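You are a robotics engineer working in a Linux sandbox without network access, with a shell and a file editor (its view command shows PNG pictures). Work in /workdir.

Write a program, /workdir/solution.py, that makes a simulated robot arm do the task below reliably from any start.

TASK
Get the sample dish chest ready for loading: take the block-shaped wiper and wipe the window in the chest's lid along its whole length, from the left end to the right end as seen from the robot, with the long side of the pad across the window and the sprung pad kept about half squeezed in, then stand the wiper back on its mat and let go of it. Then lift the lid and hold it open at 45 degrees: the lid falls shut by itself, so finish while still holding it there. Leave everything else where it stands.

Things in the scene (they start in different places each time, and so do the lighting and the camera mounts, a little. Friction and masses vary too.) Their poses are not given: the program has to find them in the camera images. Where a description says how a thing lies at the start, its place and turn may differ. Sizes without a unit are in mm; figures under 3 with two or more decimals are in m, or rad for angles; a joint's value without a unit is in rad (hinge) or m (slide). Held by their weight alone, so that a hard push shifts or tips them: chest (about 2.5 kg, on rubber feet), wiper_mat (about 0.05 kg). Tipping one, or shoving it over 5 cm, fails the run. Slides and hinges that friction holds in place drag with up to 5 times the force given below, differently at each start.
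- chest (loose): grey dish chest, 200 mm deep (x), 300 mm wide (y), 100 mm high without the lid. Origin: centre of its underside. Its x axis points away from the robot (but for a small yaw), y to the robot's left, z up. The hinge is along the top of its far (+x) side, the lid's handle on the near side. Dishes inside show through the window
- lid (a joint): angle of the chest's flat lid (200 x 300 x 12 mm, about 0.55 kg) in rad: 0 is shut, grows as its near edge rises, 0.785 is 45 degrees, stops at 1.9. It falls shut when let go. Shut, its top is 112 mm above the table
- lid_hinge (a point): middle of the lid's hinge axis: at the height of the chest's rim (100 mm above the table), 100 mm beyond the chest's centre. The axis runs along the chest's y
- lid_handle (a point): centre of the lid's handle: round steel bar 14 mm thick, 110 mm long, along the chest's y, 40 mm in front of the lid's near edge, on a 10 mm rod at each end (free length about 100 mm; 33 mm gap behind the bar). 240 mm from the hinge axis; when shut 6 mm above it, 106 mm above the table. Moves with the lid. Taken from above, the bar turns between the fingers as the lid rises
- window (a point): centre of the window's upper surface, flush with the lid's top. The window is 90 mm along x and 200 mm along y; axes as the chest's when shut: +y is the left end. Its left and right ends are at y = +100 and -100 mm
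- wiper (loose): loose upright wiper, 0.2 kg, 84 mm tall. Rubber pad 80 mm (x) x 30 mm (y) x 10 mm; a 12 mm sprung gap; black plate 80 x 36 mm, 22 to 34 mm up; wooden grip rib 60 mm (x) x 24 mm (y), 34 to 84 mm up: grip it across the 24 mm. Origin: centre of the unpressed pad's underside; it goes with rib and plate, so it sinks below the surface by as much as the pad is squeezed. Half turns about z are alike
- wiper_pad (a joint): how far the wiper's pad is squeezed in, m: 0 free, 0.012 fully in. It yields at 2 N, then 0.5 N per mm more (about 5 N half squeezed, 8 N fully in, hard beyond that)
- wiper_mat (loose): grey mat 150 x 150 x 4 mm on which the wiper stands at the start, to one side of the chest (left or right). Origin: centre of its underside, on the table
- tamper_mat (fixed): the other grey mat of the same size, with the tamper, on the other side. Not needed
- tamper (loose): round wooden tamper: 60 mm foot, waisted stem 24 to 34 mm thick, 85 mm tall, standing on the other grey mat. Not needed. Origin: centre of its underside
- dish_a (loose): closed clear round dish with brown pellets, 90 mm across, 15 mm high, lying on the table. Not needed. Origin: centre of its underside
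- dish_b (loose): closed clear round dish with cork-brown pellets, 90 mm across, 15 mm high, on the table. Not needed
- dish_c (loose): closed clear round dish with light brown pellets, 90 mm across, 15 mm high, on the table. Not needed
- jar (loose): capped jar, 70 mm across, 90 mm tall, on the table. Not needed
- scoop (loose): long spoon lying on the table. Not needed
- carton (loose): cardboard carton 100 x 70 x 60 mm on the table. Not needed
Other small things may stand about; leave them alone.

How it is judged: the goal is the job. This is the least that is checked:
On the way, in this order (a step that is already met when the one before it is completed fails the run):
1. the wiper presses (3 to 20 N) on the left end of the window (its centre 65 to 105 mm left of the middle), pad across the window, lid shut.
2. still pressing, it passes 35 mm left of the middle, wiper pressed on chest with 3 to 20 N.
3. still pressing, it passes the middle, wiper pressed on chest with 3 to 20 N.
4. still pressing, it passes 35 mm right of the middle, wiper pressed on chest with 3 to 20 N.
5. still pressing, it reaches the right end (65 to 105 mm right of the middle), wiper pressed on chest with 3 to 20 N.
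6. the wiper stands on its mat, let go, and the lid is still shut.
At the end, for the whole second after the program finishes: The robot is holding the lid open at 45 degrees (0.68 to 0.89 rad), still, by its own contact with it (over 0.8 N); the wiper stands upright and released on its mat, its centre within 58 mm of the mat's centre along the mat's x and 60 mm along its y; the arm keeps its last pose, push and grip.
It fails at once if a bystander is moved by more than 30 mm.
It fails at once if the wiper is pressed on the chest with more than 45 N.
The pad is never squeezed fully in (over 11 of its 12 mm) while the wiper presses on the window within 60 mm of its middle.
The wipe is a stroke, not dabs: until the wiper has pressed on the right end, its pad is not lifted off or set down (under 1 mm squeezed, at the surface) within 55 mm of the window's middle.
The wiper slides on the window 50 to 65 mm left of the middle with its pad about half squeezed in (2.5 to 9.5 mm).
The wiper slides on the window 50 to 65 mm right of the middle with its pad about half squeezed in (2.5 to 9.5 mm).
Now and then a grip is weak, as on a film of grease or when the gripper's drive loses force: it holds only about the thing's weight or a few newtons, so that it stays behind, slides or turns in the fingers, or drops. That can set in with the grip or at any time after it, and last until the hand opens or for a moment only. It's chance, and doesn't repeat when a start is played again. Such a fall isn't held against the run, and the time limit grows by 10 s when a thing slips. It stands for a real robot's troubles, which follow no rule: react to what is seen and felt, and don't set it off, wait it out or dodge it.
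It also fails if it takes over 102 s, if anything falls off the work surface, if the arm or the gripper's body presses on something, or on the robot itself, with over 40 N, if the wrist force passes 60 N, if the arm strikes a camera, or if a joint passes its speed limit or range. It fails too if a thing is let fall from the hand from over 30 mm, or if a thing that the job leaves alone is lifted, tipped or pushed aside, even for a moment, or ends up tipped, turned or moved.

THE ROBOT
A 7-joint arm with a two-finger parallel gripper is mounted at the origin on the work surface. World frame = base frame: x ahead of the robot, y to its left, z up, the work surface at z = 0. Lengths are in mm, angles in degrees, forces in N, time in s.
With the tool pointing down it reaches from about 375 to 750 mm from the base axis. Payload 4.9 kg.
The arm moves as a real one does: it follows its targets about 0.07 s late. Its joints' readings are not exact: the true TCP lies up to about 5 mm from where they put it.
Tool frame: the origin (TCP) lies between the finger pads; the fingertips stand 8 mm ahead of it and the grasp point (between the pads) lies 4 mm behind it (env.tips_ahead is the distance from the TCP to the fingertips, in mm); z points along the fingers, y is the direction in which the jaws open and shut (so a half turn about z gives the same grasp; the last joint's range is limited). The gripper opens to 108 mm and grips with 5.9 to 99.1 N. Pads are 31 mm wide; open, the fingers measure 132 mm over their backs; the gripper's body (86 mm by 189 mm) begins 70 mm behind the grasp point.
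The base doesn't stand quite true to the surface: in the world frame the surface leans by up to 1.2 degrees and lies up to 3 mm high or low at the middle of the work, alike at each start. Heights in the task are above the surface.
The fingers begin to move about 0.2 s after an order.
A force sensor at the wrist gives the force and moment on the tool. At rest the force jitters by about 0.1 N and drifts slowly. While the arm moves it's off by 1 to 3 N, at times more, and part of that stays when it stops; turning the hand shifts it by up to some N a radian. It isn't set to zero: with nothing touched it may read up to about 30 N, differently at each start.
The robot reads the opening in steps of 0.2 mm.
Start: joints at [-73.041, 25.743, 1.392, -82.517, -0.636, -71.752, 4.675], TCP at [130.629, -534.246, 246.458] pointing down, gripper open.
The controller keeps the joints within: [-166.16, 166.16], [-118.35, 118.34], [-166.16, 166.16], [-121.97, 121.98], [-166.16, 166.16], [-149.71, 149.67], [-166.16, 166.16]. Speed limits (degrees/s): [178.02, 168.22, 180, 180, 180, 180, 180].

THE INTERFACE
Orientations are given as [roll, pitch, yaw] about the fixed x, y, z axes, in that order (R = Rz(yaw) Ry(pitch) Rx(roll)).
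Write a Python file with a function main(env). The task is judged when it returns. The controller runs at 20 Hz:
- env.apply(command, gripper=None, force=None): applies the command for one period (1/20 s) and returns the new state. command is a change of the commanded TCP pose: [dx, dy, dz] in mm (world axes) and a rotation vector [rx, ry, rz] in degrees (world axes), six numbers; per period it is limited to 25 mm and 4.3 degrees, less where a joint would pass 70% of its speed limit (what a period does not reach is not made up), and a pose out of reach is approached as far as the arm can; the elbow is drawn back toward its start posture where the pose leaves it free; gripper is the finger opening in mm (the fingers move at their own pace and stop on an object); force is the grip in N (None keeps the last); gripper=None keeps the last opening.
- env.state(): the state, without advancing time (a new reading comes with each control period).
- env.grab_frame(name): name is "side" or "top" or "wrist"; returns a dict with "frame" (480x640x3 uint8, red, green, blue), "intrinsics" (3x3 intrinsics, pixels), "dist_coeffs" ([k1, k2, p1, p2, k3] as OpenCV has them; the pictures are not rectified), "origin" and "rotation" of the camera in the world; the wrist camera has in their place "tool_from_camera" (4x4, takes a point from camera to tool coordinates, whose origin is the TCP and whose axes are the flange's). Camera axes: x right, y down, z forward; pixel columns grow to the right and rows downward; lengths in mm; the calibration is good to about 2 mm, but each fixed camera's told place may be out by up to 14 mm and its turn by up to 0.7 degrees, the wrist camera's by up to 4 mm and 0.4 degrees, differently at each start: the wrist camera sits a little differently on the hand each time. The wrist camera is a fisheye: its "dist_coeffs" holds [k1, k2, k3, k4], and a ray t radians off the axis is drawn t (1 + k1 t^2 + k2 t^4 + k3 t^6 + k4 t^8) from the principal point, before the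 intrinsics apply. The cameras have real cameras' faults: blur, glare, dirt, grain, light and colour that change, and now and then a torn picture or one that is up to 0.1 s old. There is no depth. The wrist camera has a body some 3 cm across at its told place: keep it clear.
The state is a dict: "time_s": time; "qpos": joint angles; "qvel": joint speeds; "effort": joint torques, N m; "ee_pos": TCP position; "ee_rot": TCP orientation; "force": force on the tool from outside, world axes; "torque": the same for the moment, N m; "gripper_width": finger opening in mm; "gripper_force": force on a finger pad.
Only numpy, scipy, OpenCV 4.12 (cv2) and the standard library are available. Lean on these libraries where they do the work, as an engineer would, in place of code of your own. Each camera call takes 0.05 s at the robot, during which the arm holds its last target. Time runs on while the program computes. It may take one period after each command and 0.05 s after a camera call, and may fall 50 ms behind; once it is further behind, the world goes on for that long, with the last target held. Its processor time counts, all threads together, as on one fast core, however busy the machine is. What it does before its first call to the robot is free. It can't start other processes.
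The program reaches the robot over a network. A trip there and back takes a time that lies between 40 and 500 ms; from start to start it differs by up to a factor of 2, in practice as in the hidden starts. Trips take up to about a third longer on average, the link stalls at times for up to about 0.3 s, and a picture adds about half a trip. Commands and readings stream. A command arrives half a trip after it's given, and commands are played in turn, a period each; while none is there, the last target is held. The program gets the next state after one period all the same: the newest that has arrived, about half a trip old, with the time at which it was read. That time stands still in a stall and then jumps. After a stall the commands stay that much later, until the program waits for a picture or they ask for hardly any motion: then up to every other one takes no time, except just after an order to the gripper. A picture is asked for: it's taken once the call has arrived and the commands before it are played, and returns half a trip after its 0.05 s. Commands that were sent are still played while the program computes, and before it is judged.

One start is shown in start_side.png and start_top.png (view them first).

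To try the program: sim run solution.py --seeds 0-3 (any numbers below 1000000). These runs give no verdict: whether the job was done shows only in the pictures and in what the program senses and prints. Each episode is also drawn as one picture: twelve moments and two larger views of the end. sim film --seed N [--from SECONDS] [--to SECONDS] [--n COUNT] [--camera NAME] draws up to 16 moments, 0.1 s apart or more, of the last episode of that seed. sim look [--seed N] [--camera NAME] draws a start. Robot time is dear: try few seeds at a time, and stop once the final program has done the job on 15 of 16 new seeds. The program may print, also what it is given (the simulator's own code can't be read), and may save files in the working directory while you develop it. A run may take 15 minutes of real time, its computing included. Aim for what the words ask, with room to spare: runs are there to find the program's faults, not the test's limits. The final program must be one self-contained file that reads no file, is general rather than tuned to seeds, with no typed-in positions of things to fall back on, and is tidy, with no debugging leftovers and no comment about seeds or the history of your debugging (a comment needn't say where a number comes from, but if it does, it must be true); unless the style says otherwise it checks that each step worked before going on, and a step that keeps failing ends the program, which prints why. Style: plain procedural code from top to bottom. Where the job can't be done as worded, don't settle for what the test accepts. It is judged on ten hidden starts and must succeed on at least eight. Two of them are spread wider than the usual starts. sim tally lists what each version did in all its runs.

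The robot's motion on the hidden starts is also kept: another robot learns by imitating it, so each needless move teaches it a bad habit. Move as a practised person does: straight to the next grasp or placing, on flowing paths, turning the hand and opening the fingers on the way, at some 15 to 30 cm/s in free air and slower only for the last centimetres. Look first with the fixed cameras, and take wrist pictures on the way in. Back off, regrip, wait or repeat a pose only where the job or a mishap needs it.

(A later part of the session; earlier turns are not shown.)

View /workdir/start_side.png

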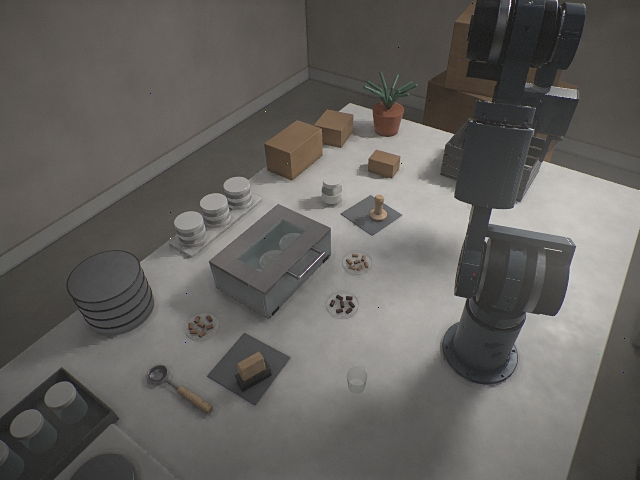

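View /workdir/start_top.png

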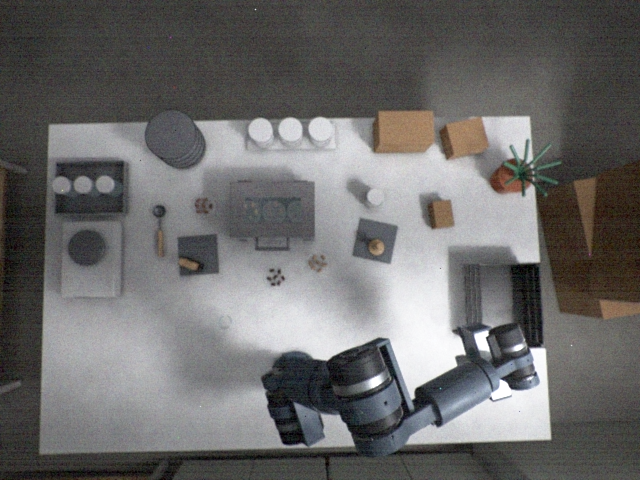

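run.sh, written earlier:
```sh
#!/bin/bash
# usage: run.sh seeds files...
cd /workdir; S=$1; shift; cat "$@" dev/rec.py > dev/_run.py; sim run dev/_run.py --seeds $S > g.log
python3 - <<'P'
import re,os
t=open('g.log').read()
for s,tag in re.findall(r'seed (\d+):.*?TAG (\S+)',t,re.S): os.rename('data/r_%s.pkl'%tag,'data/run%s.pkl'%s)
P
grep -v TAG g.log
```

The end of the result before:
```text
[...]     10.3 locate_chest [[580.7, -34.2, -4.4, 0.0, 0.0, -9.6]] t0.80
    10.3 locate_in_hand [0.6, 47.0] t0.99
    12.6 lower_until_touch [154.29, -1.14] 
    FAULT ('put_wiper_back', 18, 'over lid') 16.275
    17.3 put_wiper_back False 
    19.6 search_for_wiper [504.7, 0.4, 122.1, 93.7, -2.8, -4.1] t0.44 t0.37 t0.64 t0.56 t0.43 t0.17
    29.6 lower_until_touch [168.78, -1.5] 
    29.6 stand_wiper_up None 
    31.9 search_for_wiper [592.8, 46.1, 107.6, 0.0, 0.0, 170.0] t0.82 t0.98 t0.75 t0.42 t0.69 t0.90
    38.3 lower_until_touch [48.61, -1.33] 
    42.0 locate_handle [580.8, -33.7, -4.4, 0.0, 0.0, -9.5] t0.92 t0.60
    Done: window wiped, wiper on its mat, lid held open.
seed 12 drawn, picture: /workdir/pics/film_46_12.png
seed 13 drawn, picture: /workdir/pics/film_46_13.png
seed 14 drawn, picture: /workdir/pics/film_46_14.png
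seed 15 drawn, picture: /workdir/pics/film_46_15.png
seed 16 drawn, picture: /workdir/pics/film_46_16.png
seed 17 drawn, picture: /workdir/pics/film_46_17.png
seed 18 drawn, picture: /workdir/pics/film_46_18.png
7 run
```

```bash
cd /workdir; sim film --seed 14 --from 8.8 --to 30 --n 16; sim film --seed 17 --from 25.3 --to 29 --n 8;  python3 dev/plot.py 14,17
```

View /workdir/pics/film_46_18.png

View /workdir/m.png

```text
picture: /workdir/pics/part_0_14.png
picture: /workdir/pics/part_1_17.png
```

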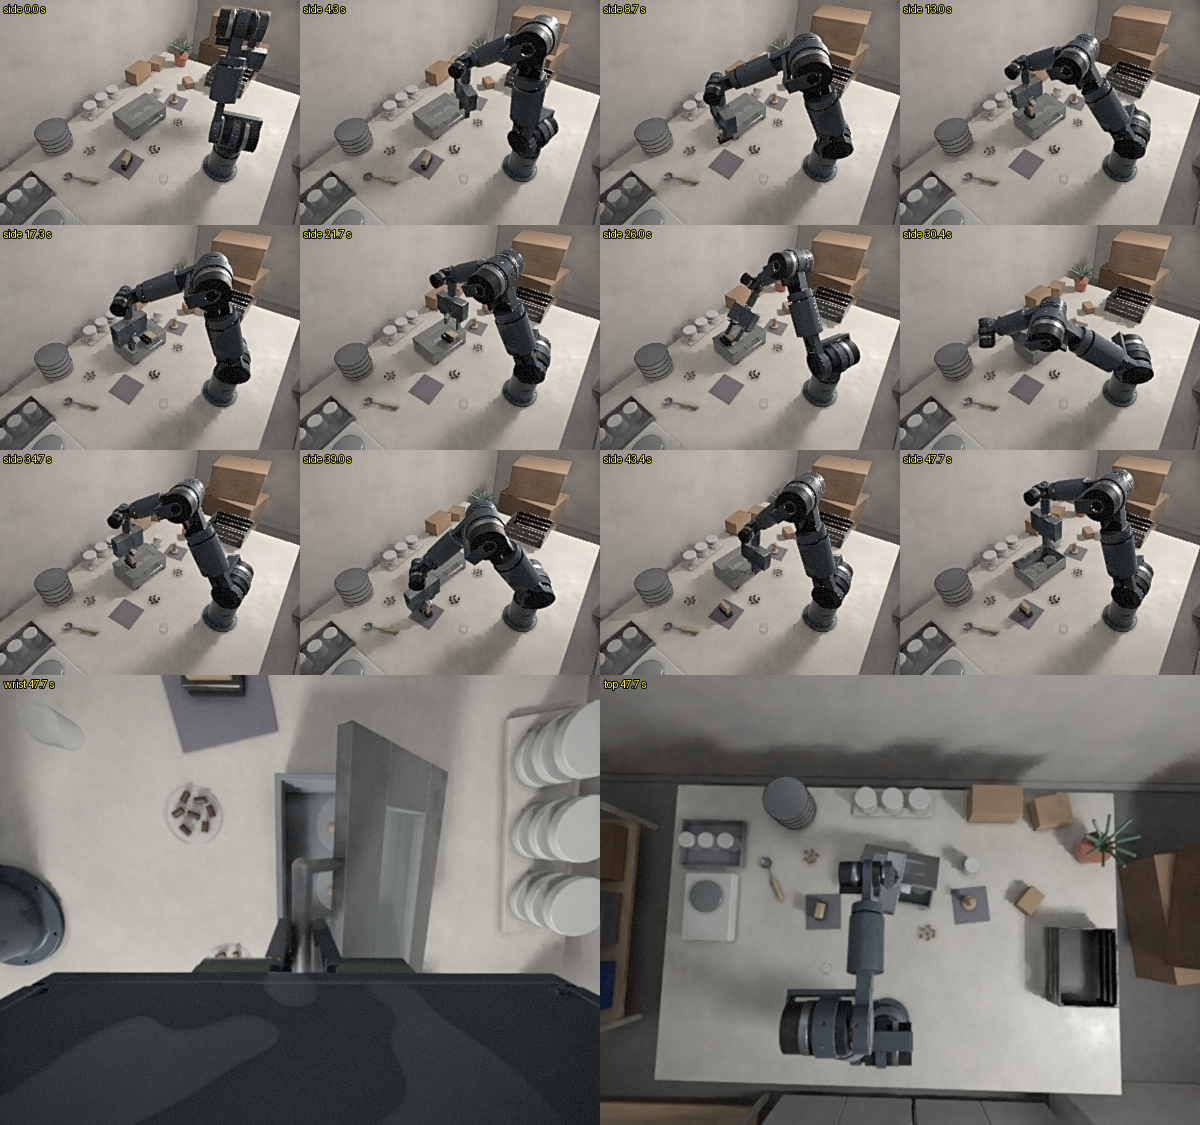

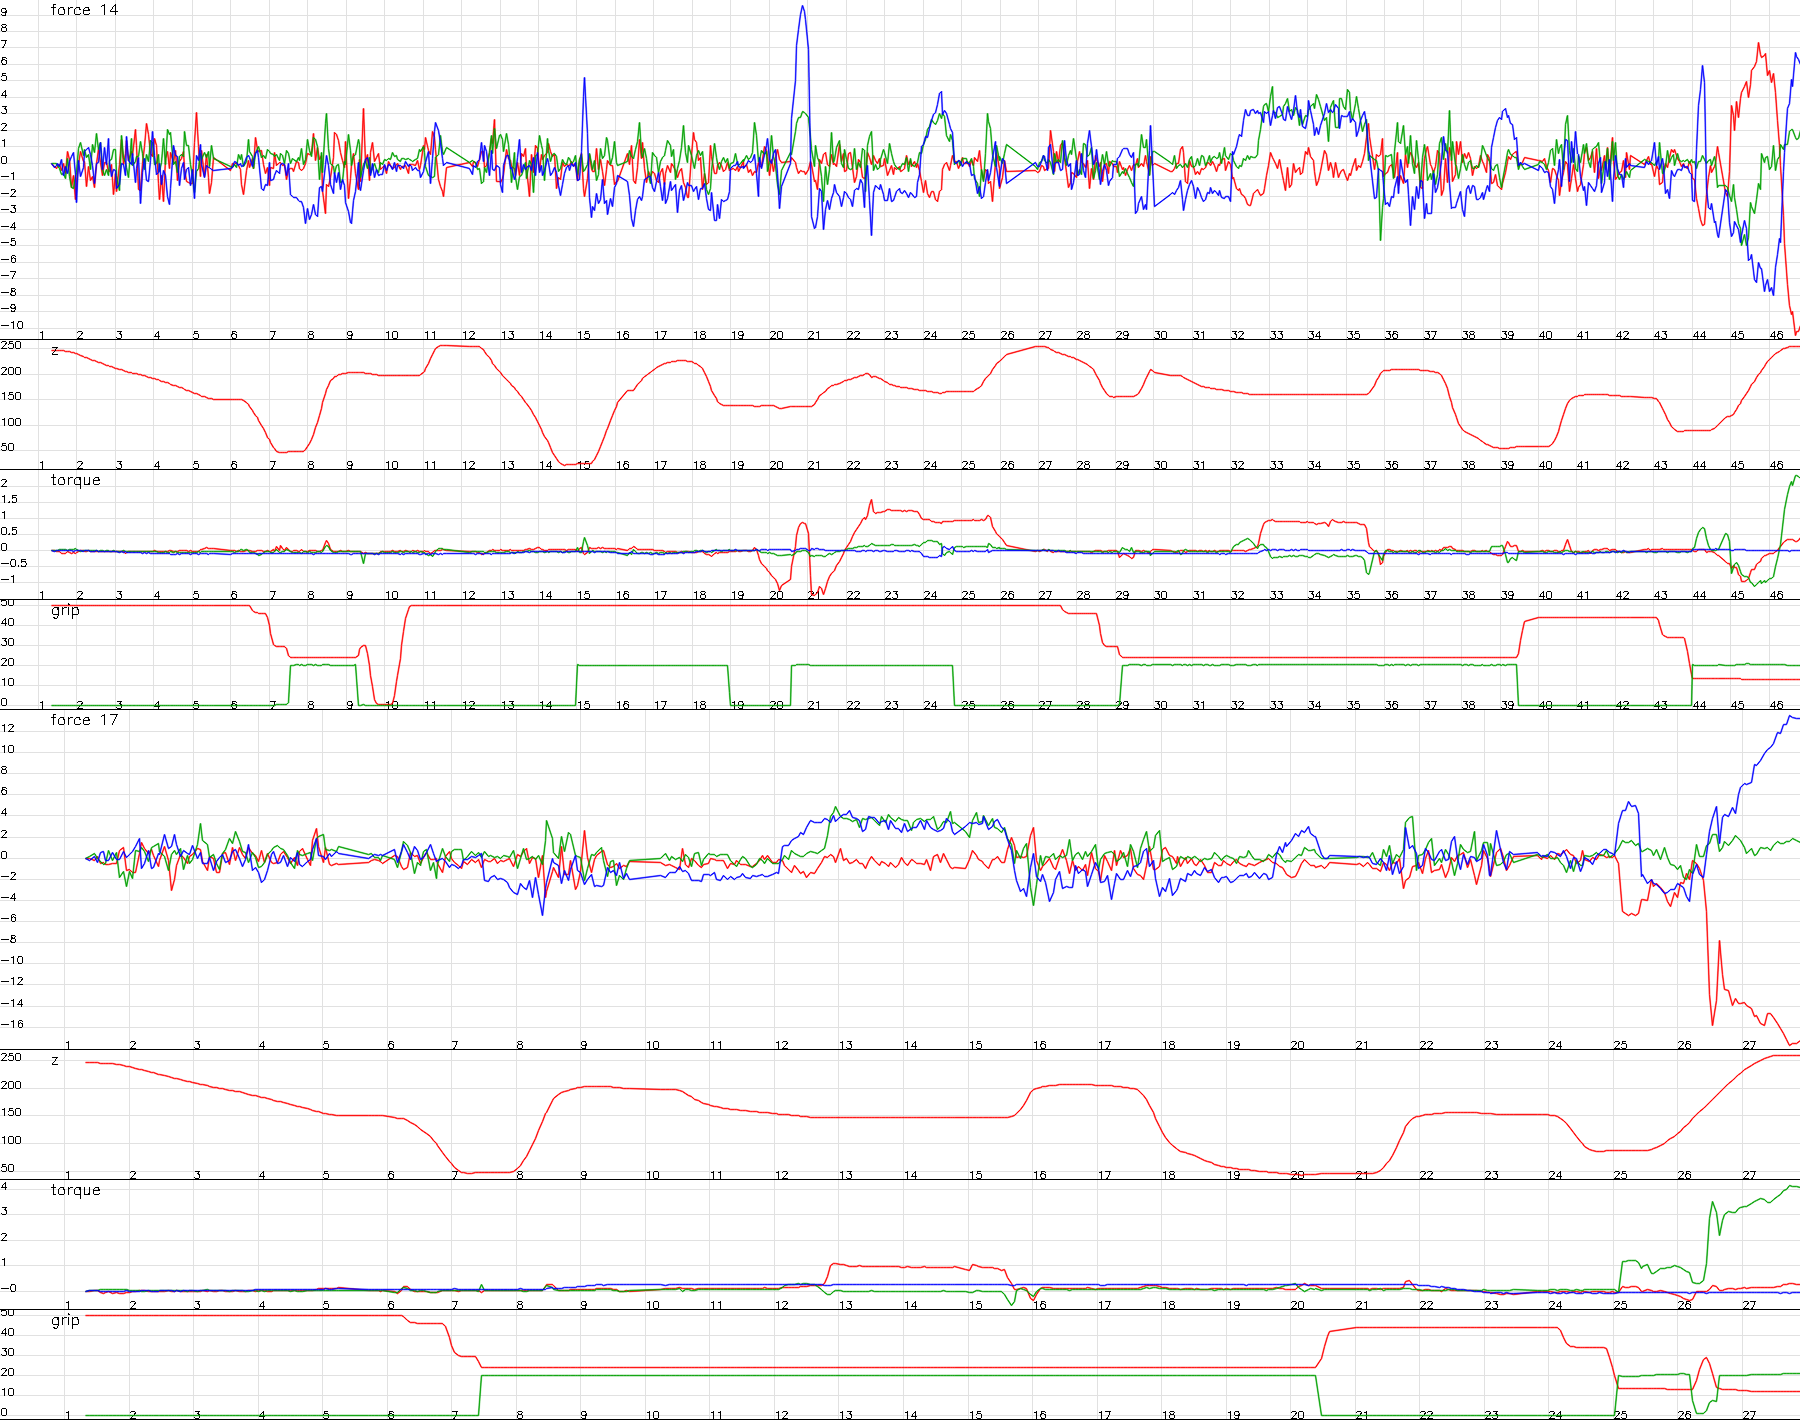

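```bash
cd /workdir; python3 - <<'E'
import sys; sys.path.insert(0,'dev')
from plot import *
P=[]
for s in (7,14,12,13,15,9,4):
    d,L=load(s); t=d['time_s']
    P+=[panel(t,np.c_[np.clip(d['gripper_force'],18.5,22),np.clip(d['gripper_width'],22.5,25)-4],'grip %d'%s,0,45,H=150),panel(t,d['ee_pos'][:,2],'z',0,45,H=60)]
cv2.imwrite('m.png',np.vstack(P))
E
```

View /workdir/m.png

View /workdir/pics/part_0_14.png

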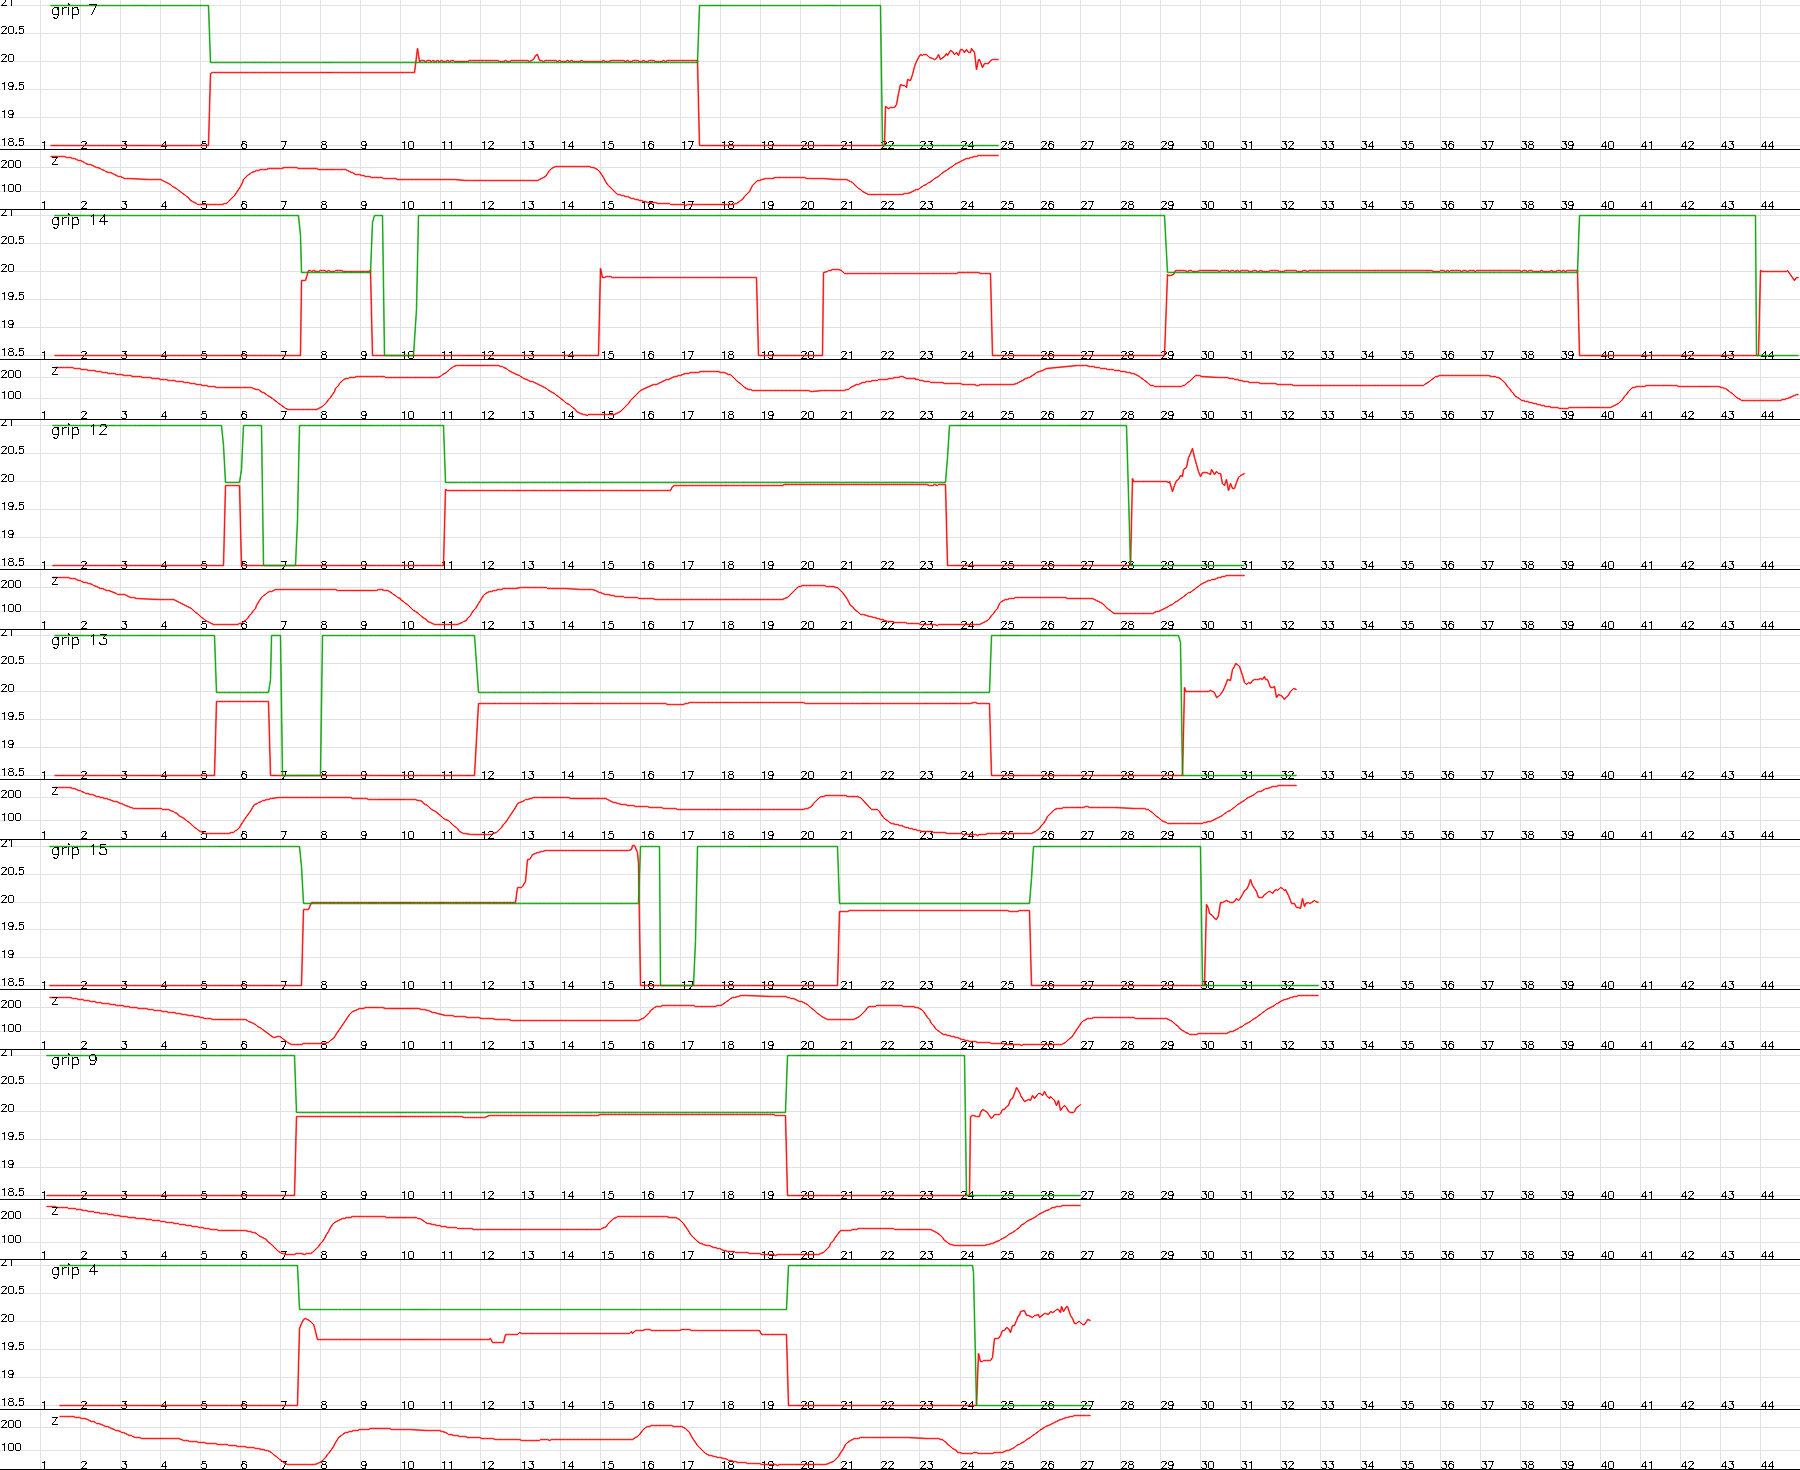

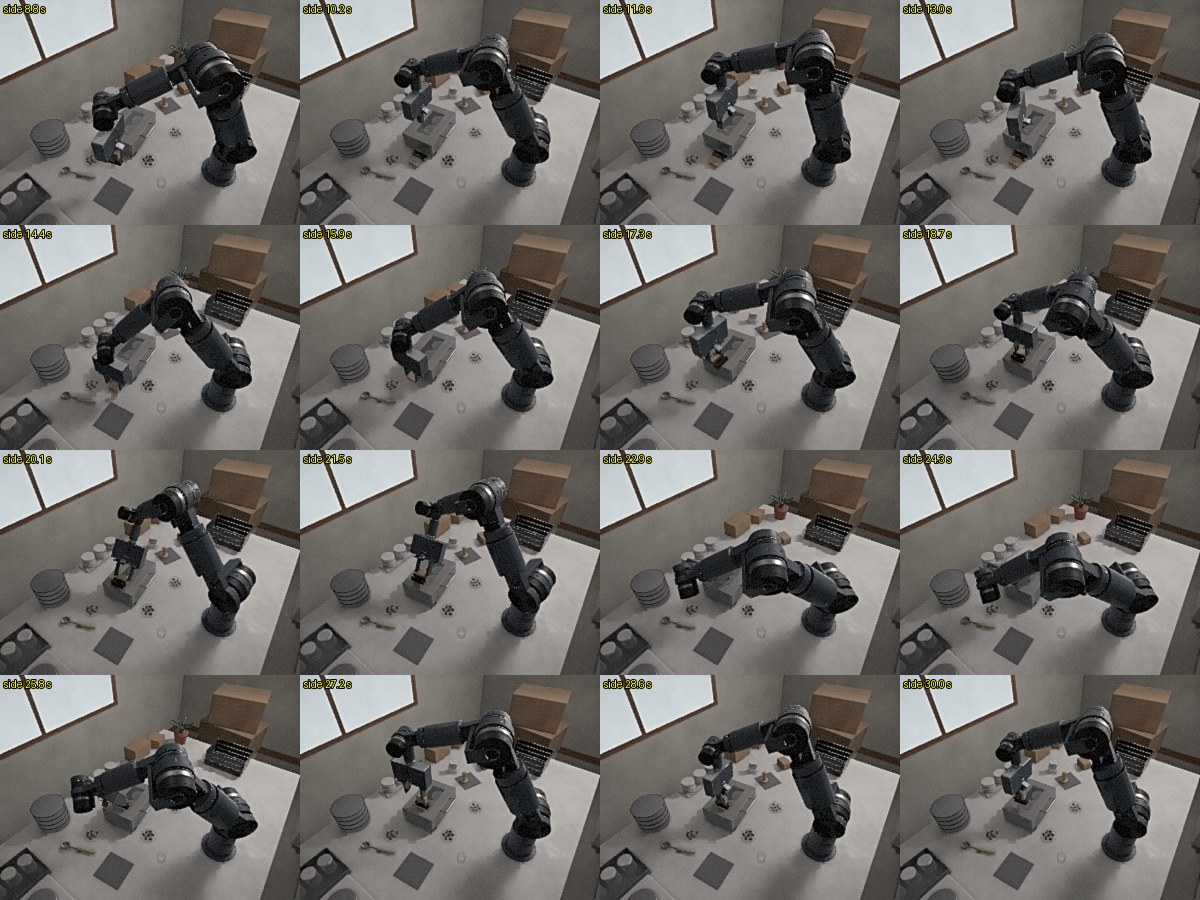

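```bash
cd /workdir; PYTHONPATH=dev python3 - <<'E'
from ed import *
rep('APPROACH_SPEED, TOUCH_SPEED, WIPE_SPEED = 45.0','APPROACH_SPEED, TOUCH_SPEED, WIPE_SPEED = 36.0')
rep('''    points = np.array([start[:3, 3], *via, end[:3, 3]])
''','''    points = [start[:3, 3]]
    for point in (*via, end[:3, 3]):  # long legs are divided so that a corner is cut by 80 mm at most
        points += list(np.linspace(points[-1], point, int(np.linalg.norm(point - points[-1]) / 160) + 2)[1:])
''')
rep('''    speeds = np.minimum(speed, TURN_RATE / (degrees_per_mm + 1e-9))
''','''    bend = np.linalg.norm(np.gradient(np.gradient(curve, run, axis=0), run, axis=0), axis=1)
    speeds = np.minimum(TURN_RATE / (degrees_per_mm + 1e-9), np.sqrt(2 * ACCELERATION / (bend + 1e-9))).clip(max=speed)
''')
rep('axis=1) + 1e-3)]','axis=1) + 1e-6)]')
between('def close_on','# ---------------------------------------------------------------- looking','''def close_on(arm, width):
    """Grip a supported thing of that width, afresh if the grip feels weak; True once it is held firmly."""
    for _ in range(2):
        weak = 0
        for _ in range(40):
            step(arm, arm["target"], 0)
            if holds_firmly(arm, width) or not holds(arm, width):
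                return holds(arm, width)
            weak += not arm["stale"] and arm["state"]["gripper_width"] < width + 2
            if weak > 4:
                break
        open_to(arm, arm["state"]["gripper_width"] + 6)
    return False


def fit_spring(heights, forces):
    """Fit the pad's step and ramp to force readings; returns (height of first touch, reading before it)."""
    levels = min(heights) + np.arange(0, 18, 0.1)
    depths = np.maximum(levels[:, None] - heights, 0)
    rest = forces - np.minimum(4 * depths, PAD_PRELOAD) - PAD_RATE * depths
    best = np.argmin(rest.std(axis=1))
    return levels[best], np.median(rest[best])


def lower_until_touch(arm, expected, squeeze, width=RIB_WIDTH):
    """Lower the held wiper until its pad is squeezed in by `squeeze`.

    Returns (TCP height at first touch, vertical force reading while it hung free), both None if the
    wiper was lost.
    """
    forces = [force[2] for force in arm["forces"][-10:]]
    heights = [np.inf] * len(forces)
    speed, pressing, goal = APPROACH_SPEED, 0, -np.inf
    for _ in range(int(10 / PERIOD)):
        height = arm["target"][2, 3]
        if not holds(arm, width):
            return None, None
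        if height < expected - 30:
            break
        if pressing:
            touch, hanging = fit_spring(heights[-30:], forces[-30:])
            goal = touch - squeeze
            if pressing > 4 and height < goal + 0.5:
                move(arm, [], raised(arm["target"], goal - height))
                return touch, hanging
        wanted = np.clip(3 * (height - expected - 3), TOUCH_SPEED, APPROACH_SPEED)
        speed = 0.0 if arm["stale"] > 2 else min(wanted, speed + ACCELERATION * PERIOD, max(height - goal, 0) / PERIOD)
        step(arm, raised(arm["target"], -speed * PERIOD))
        if not arm["stale"]:
            heights.append(arm["state"]["ee_pos"][2])
            forces.append(arm["state"]["force"][2])
            threshold = 1.3 + wanted / APPROACH_SPEED  # the readings get rougher with speed
            pressing, goal = (pressing + 1, goal) if min(forces[-2:]) > np.median(forces) + threshold else (0, -np.inf)
    raise RuntimeError("no surface was felt under the wiper")


''')
between('def locate_handle','def surface_under','''def locate_handle(arm, chest):
    """The chest's pose as it best fits the handle below the hand; in glare, the pose measured before stands."""
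    share, found = fit_edges(wrist_view(arm), chest, box_edges(LID, WINDOW, BAR), [], [4, 4, 0, 0, 0, 0.3], [14, 5, 3])
    return found if share > 0.5 else chest


''')
rep('''            share, wiper = fit_rib(view, wiper, [4, 4, 4, 3, 3, 3] if any(angles) else [6, 6, 0, 0, 0, 6], [10, 4])
''','''            vertical = np.abs(wiper[2, :3])
            share, wiper = fit_rib(view, wiper, 6 * np.r_[1 - vertical, vertical], [10, 4])
''')
rep('via = [here + 35 * UP, [*here[:2], clear + 20]]','via = [here + 10 * UP, [*here[:2], clear + 5]]')
rep('''        if left <= -STROKE_END or not holds(arm, RIB_WIDTH):
            return holds(arm, RIB_WIDTH)
''','''        if not holds(arm, RIB_WIDTH):
            return False
        if left <= -STROKE_END:
            if height < touch - SQUEEZE - 2.5 or not holds_firmly(arm, RIB_WIDTH):
                open_to(arm, RIB_WIDTH + 6)  # it gave way in the fingers, so it is gripped afresh for the lift
            return True
''')
rep('''touch - SQUEEZE, 0.0
    dwell(arm, 3)
''','''touch - SQUEEZE, 0.0
    dwell(arm, 2)
''')
rep('''    clear = carrying_height(scene) + 15
''','''    clear = carrying_height(scene)
''')
rep('(GRIP_HEIGHT + 40) * UP','(GRIP_HEIGHT + 35) * UP')
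rep('via = [here + 35 * UP, [*here[:2], clear], [*(0.3 * here + 0.7 * spot)[:2], clear], [*spot[:2], clear - 15]]','via = [here + 15 * UP, [*here[:2], clear + 35], [*spot[:2], clear]]')
rep('''    height = max(surface_under(scene, near) + 145, 190)
''','''    height = LID_TOP + 130
''')
rep('via = [here + 40 * UP, [*here[:2], hover[2, 3] + 15]]','via = [here + 15 * UP, [*here[:2], hover[2, 3] + 5]]')
# move clear_of_chest ahead of its first use
i=s.index('def clear_of_chest'); 
import ed
i=ed.s.index('def clear_of_chest'); j=ed.s.index('def stand_wiper_up'); blk=ed.s[i:j]; rep(blk,''); rep('def go_to_wiper',blk+'def go_to_wiper')
rep('''    via = [foot + max(120''','''    if not clear_of_chest(scene, raised(grasp, 5), 40):
        raise RuntimeError("the wiper stands too near the chest to be gripped")
    via = [foot + max(120''')
between('    hand, give = arm["target"], np.zeros(2)','        if not holds(arm, BAR_WIDTH)','''    hand, give, most = arm["target"], np.zeros(3), np.array([4, 5, 15])
    for angle in start + (end - start) * np.r_[0.5 - 0.5 * np.cos(np.linspace(0, np.pi, 46)), np.ones(10)]:
        # The bar rolls on the pads as it turns: give way in the lid's plane so as not to drag the chest.
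        plane = np.array([spoke(angle) / np.linalg.norm(spoke(angle)), [0, 1, 0]])
        if not arm["stale"]:
            strain = beyond(plane @ chest[:3, :3].T @ (felt(arm, 2) - unloaded), 2)
            give = np.clip(give + 0.5 * PERIOD * strain @ plane, -most, most)
        step(arm, pose(chest[:3, :3] @ (spoke(angle) - spoke(start) + give)) @ hand)
''')
rep('''    def spoke(angle):
        return (chest @ pose(angles=[0, angle, 0]))[:3, :3] @ (HANDLE - HINGE)

''','')
rep('def swing_lid','''def spoke(angle):
    """From hinge to handle in the chest's frame, with the lid at that angle."""
    return transform(pose(angles=[0, angle, 0]), HANDLE - HINGE)


def swing_lid''')
between('    spoke = transform(np.linalg.inv(chest)','    if abs(angle - LID_ANGLE)','''    # The bar may have moved up or down the pads, but the jaws fix how far it is from the hinge on the level.
    reach = (transform(np.linalg.inv(chest), arm["state"]["ee_pos"]) - HINGE)[0]
    angle = min(range(90), key=lambda angle: abs(spoke(angle)[0] - reach))
''')
save()
E
cat > dev/stat.py <<'E'
"""Independent look at recorded runs: press along the stroke, final lid angle from the last state."""
import sys,re; sys.path.insert(0,'/workdir/dev')
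from plot import *
log=open('/workdir/g.log').read()
for blk in re.split(r'(?=seed \d+: )',log)[1:]:
    s=re.match(r'seed (\d+)',blk).group(1); d,L=load(s); t=d['time_s']
    try:
        c=eval(re.findall(r'locate_chest \[(\[.*?\])',blk)[-1]); t0,touch,hang=[[float(x) for x in m] for m in re.findall(r'(\S+) lower_until_touch \[([\d.]+), (\S+)\]',blk[blk.rindex('locate_chest'):])][0]
    except Exception as e: print(s,'no wipe'); continue
    a=np.radians(c[5]); p=d['ee_pos']-c[:3]; y=-p[:,0]*np.sin(a)+p[:,1]*np.cos(a); x=p[:,0]*np.cos(a)+p[:,1]*np.sin(a)
    i0=np.argmax(t>t0); i1=i0+np.argmax(y[i0:]<-80); m=np.arange(i0,i1); m=m[y[m]<83]
    F=np.convolve(d['force'][m,2]-hang,np.ones(7)/7,'valid'); sq=touch-d['ee_pos'][m,2]
    pressed=np.arange(i0,i1+20); pressed=pressed[touch-d['ee_pos'][pressed,2]>2.5]
    print(s,'T %.1f'%t[-1],'y %.0f..%.0f'%(y[pressed].max(),y[pressed].min()),'press %.1f..%.1f N'%(F.min(),F.max()),'depth %.1f..%.1f'%(sq.min(),sq.max()),'lid %.1f'%(np.degrees(np.arccos((100-x[-1])/240.07))-1.43),'w %.1f'%d['gripper_width'][-1],'Fend',(d['force'][-1]-d['force'][0]).round(),'pics',sum(l[0]=='f' for l in L),'orders',sum(l[0]=='a' and l[2] is not None for l in L),'q4 %.0f q7 %.0f'%(np.abs(d['qpos'][:,3]).max(),np.abs(d['qpos'][:,6]).max()),'drift',(d['ee_pos']-d['cmd'])[-1].round())
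E
dev/run.sh 0,100-106 solution.py dev/trace.py | grep -v drawn; python3 dev/stat.py
```

```text
seed 0: ran (25.82 s, 0.57 s of it while the program computed)
  peaks (forces smoothed over 0.04 s; joint_speed as a share of its limit): {'wrist_N': 9.49, 'joint_speed': 0.23}
  printed:
    3.4 locate_wiper [[394.7, -260.3, -10.8, 0.0, 0.0, -22.3], [387.1, -236.3, -14.8, 0.0, 0.0, 7.5]] t1.00 t0.86 t0.68 t0.75 t0.47 t0.68 t1.00 t0.84
    8.1 locate_chest [[569.4, 55.4, -11.4, 0.0, 0.0, -11.6]] t0.64
    8.1 locate_in_hand [-1.7, 40.6] t0.96
    9.9 lower_until_touch [150.6, -10.19] 
    16.5 lower_until_touch [40.82, -10.2] 
    20.1 locate_handle [572.1, 53.4, -11.4, 0.0, 0.0, -11.5] t0.97 t0.65
    Done: window wiped, wiper on its mat, lid held open.
seed 100: ran (28.94 s, 0.6 s of it while the program computed)
  peaks (forces smoothed over 0.04 s; joint_speed as a share of its limit): {'wrist_N': 8.92, 'joint_speed': 0.58}
  printed:
    5.2 locate_wiper [[363.0, 333.7, -1.9, 0.0, 0.0, 85.3], [395.4, 358.1, -5.9, 0.0, 0.0, 13.3]] t1.00 t0.82 t0.74 t0.95 t0.56 t0.68 t0.97 t0.67
    9.8 locate_chest [[560.1, 24.4, -7.4, 0.0, 0.0, -10.5]] t0.76
    9.8 locate_in_hand [-0.0, 48.6] t0.99
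    12.2 lower_until_touch [151.23, -5.03] 
    19.9 lower_until_touch [45.12, -5.0] 
    23.4 locate_handle [562.7, 23.0, -7.4, 0.0, 0.0, -10.5] t0.99 t0.72
    Done: window wiped, wiper on its mat, lid held open.
seed 101: ran (27.58 s, 0.63 s of it while the program computed)
  peaks (forces smoothed over 0.04 s; joint_speed as a share of its limit): {'wrist_N': 9.8, 'joint_speed': 0.25}
  printed:
    3.6 locate_wiper [[439.9, -301.9, -4.5, 0.0, 0.0, -69.1], [465.3, -286.2, -8.5, 0.0, 0.0, -4.9]] t1.00 t0.88 t0.83 t0.72 t0.59 t0.88 t0.99 t0.96
    8.4 locate_chest [[641.0, 42.6, -8.0, 0.0, 0.0, 1.9]] t0.87
    8.4 locate_in_hand [-2.5, 43.1] t0.95
    10.8 lower_until_touch [152.47, -3.86] 
    18.2 lower_until_touch [42.43, -3.94] 
    22.0 locate_handle [643.0, 41.4, -8.0, 0.0, 0.0, 1.6] t0.98 t0.77
    Done: window wiped, wiper on its mat, lid held open.
seed 102: ran (28.8 s, 0.63 s of it while the program computed)
  peaks (forces smoothed over 0.04 s; joint_speed as a share of its limit): {'wrist_N': 11.05, 'joint_speed': 0.31}
  printed:
    4.1 locate_wiper [[405.0, -304.6, -5.0, 0.0, 0.0, 78.2], [439.7, -319.9, -9.0, 0.0, 0.0, 2.1]] t1.00 t0.90 t0.83 t0.74 t0.60 t0.85 t1.00 t0.94
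    9.3 locate_chest [[568.4, 40.6, -7.8, 0.0, 0.0, -4.5]] t0.86
    9.3 locate_in_hand [-2.5, 44.4] t0.96
    11.4 lower_until_touch [152.51, -2.44] 
    18.9 lower_until_touch [41.56, -2.42] 
    23.0 locate_handle [569.4, 39.5, -7.8, 0.0, 0.0, -4.5] t0.99 t0.67
    Done: window wiped, wiper on its mat, lid held open.
seed 103: ran (29.65 s, 0.62 s of it while the program computed)
  peaks (forces smoothed over 0.04 s; joint_speed as a share of its limit): {'wrist_N': 11.05, 'joint_speed': 0.23}
  printed:
    5.3 locate_wiper [[405.5, 236.4, 0.3, 0.0, 0.0, 13.3], [388.5, 211.2, -3.7, 0.0, 0.0, 4.8]] t1.00 t0.82 t0.78 t0.94 t0.90 t0.78 t0.82 t0.89
    9.9 locate_chest [[529.4, -156.3, -7.3, 0.0, 0.0, 8.3]] t0.92
    9.9 locate_in_hand [-0.3, 45.3] t0.99
    12.1 lower_until_touch [153.39, 3.87] 
    20.1 lower_until_touch [46.89, 3.99] 
    24.1 locate_handle [529.0, -154.0, -7.3, 0.0, 0.0, 8.3] t0.87 t0.70
    Done: window wiped, wiper on its mat, lid held open.
seed 104: ran (29.49 s, 0.56 s of it while the program computed)
  peaks (forces smoothed over 0.04 s; joint_speed as a share of its limit): {'wrist_N': 11.52, 'joint_speed': 0.32}
  printed:
    5.6 locate_wiper [[454.6, 273.3, 0.9, 0.0, 0.0, -36.8], [436.4, 258.6, -3.1, 0.0, 0.0, -3.1]] t1.00 t0.82 t0.83 t0.97 t0.90 t0.82 t0.99 t1.00
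    10.0 locate_chest [[638.3, -67.5, -9.4, 0.0, 0.0, -8.9]] t0.92
    10.0 locate_in_hand [-2.8, 46.9] t0.99
    12.4 lower_until_touch [153.81, 2.19] 
    20.1 lower_until_touch [47.69, 2.32] 
    23.9 locate_handle [639.0, -65.5, -9.4, 0.0, 0.0, -8.5] t0.94 t0.85
    Done: window wiped, wiper on its mat, lid held open.
seed 105: ran (32.01 s, 1.06 s of it while the program computed)
  peaks (forces smoothed over 0.04 s; joint_speed as a share of its limit): {'wrist_N': 18.53, 'joint_speed': 0.25}
  printed:
    4.1 locate_wiper [[431.7, -369.0, -20.0, 0.0, 0.0, -87.6], [451.3, -368.6, -24.0, 0.0, 0.0, 1.3]] t1.00 t0.95 t0.87 t0.81 t0.59 t0.50 t0.99 t0.98
    9.6 locate_chest [[629.9, 45.1, -13.0, 0.0, 0.0, -0.4]] t0.78
    9.6 locate_in_hand [-2.8, 42.4] t0.95
    11.6 lower_until_touch [150.19, 1.7] 
    18.6 lower_until_touch [39.82, 1.26] 
    20.4 put_wiper_back False t0.89 t0.90
    23.0 search_for_wiper [448.1, -369.9, -20.0, 0.0, 0.0, -0.3] t0.58 t0.32 t0.71 t0.51 t0.72 t0.47 t0.59 t0.39
    26.2 locate_handle [631.7, 47.0, -13.0, 0.0, 0.0, -0.4] t0.64
    Done: window wiped, wiper on its mat, lid held open.
seed 106: ran (29.72 s, 0.55 s of it while the program computed)
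  peaks (forces smoothed over 0.04 s; joint_speed as a share of its limit): {'wrist_N': 9.71, 'joint_speed': 0.22}
  printed:
    5.5 locate_wiper [[427.1, 347.0, 0.6, 0.0, 0.0, 80.2], [448.7, 345.3, -3.4, 0.0, 0.0, -10.9]] t1.00 t0.84 t0.65 t0.96 t0.60 t0.80 t1.00 t1.00
    9.9 locate_chest [[622.7, -49.3, -7.6, 0.0, 0.0, -1.0]] t0.90
    9.9 locate_in_hand [-0.5, 48.4] t0.98
    12.3 lower_until_touch [153.54, -1.36] 
    20.2 lower_until_touch [47.92, -1.44] 
    24.1 locate_handle [622.6, -47.8, -7.6, 0.0, 0.0, -1.0] t1.00 t0.70
    Done: window wiped, wiper on its mat, lid held open.
8 run
0 T 24.1 y 86..-87 press 4.6..6.0 N depth 6.2..7.0 lid 45.5 w 12.9 Fend [-9.  1.  4.] pics 7 orders 7 q4 115 q7 66 drift [-1.  0.  0.]
100 T 27.5 y 86..-87 press 4.8..5.3 N depth 6.0..6.6 lid 45.0 w 13.5 Fend [-4. -1.  0.] pics 7 orders 7 q4 119 q7 71 drift [ 0. -1.  2.]
101 T 26.1 y 86..-87 press 4.6..5.7 N depth 5.9..6.8 lid 44.7 w 13.5 Fend [-6. -1.  3.] pics 7 orders 7 q4 105 q7 82 drift [-1.  0.  1.]
102 T 27.2 y 86..-87 press 4.4..5.1 N depth 6.1..6.6 lid 45.4 w 12.9 Fend [-7.  2.  3.] pics 7 orders 7 q4 117 q7 75 drift [-1. -0. -0.]
103 T 28.2 y 86..-87 press 4.0..5.1 N depth 6.2..7.0 lid 45.5 w 12.9 Fend [-6. -1.  2.] pics 7 orders 7 q4 118 q7 64 drift [-1. -1. -0.]
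104 T 28.0 y 86..-87 press 4.5..5.5 N depth 5.6..6.9 lid 45.5 w 12.9 Fend [-6. -2.  2.] pics 7 orders 7 q4 118 q7 96 drift [-1. -1. -0.]
105 T 30.4 y 86..-87 press 4.0..5.2 N depth 5.8..6.4 lid 45.0 w 12.9 Fend [-5. -2.  0.] pics 9 orders 10 q4 107 q7 79 drift [-0. -0.  1.]
106 T 28.2 y 86..-87 press 4.6..5.4 N depth 5.5..6.7 lid 45.7 w 12.9 Fend [-8. -2.  4.] pics 7 orders 7 q4 118 q7 89 drift [-1. -1. -0.]
```

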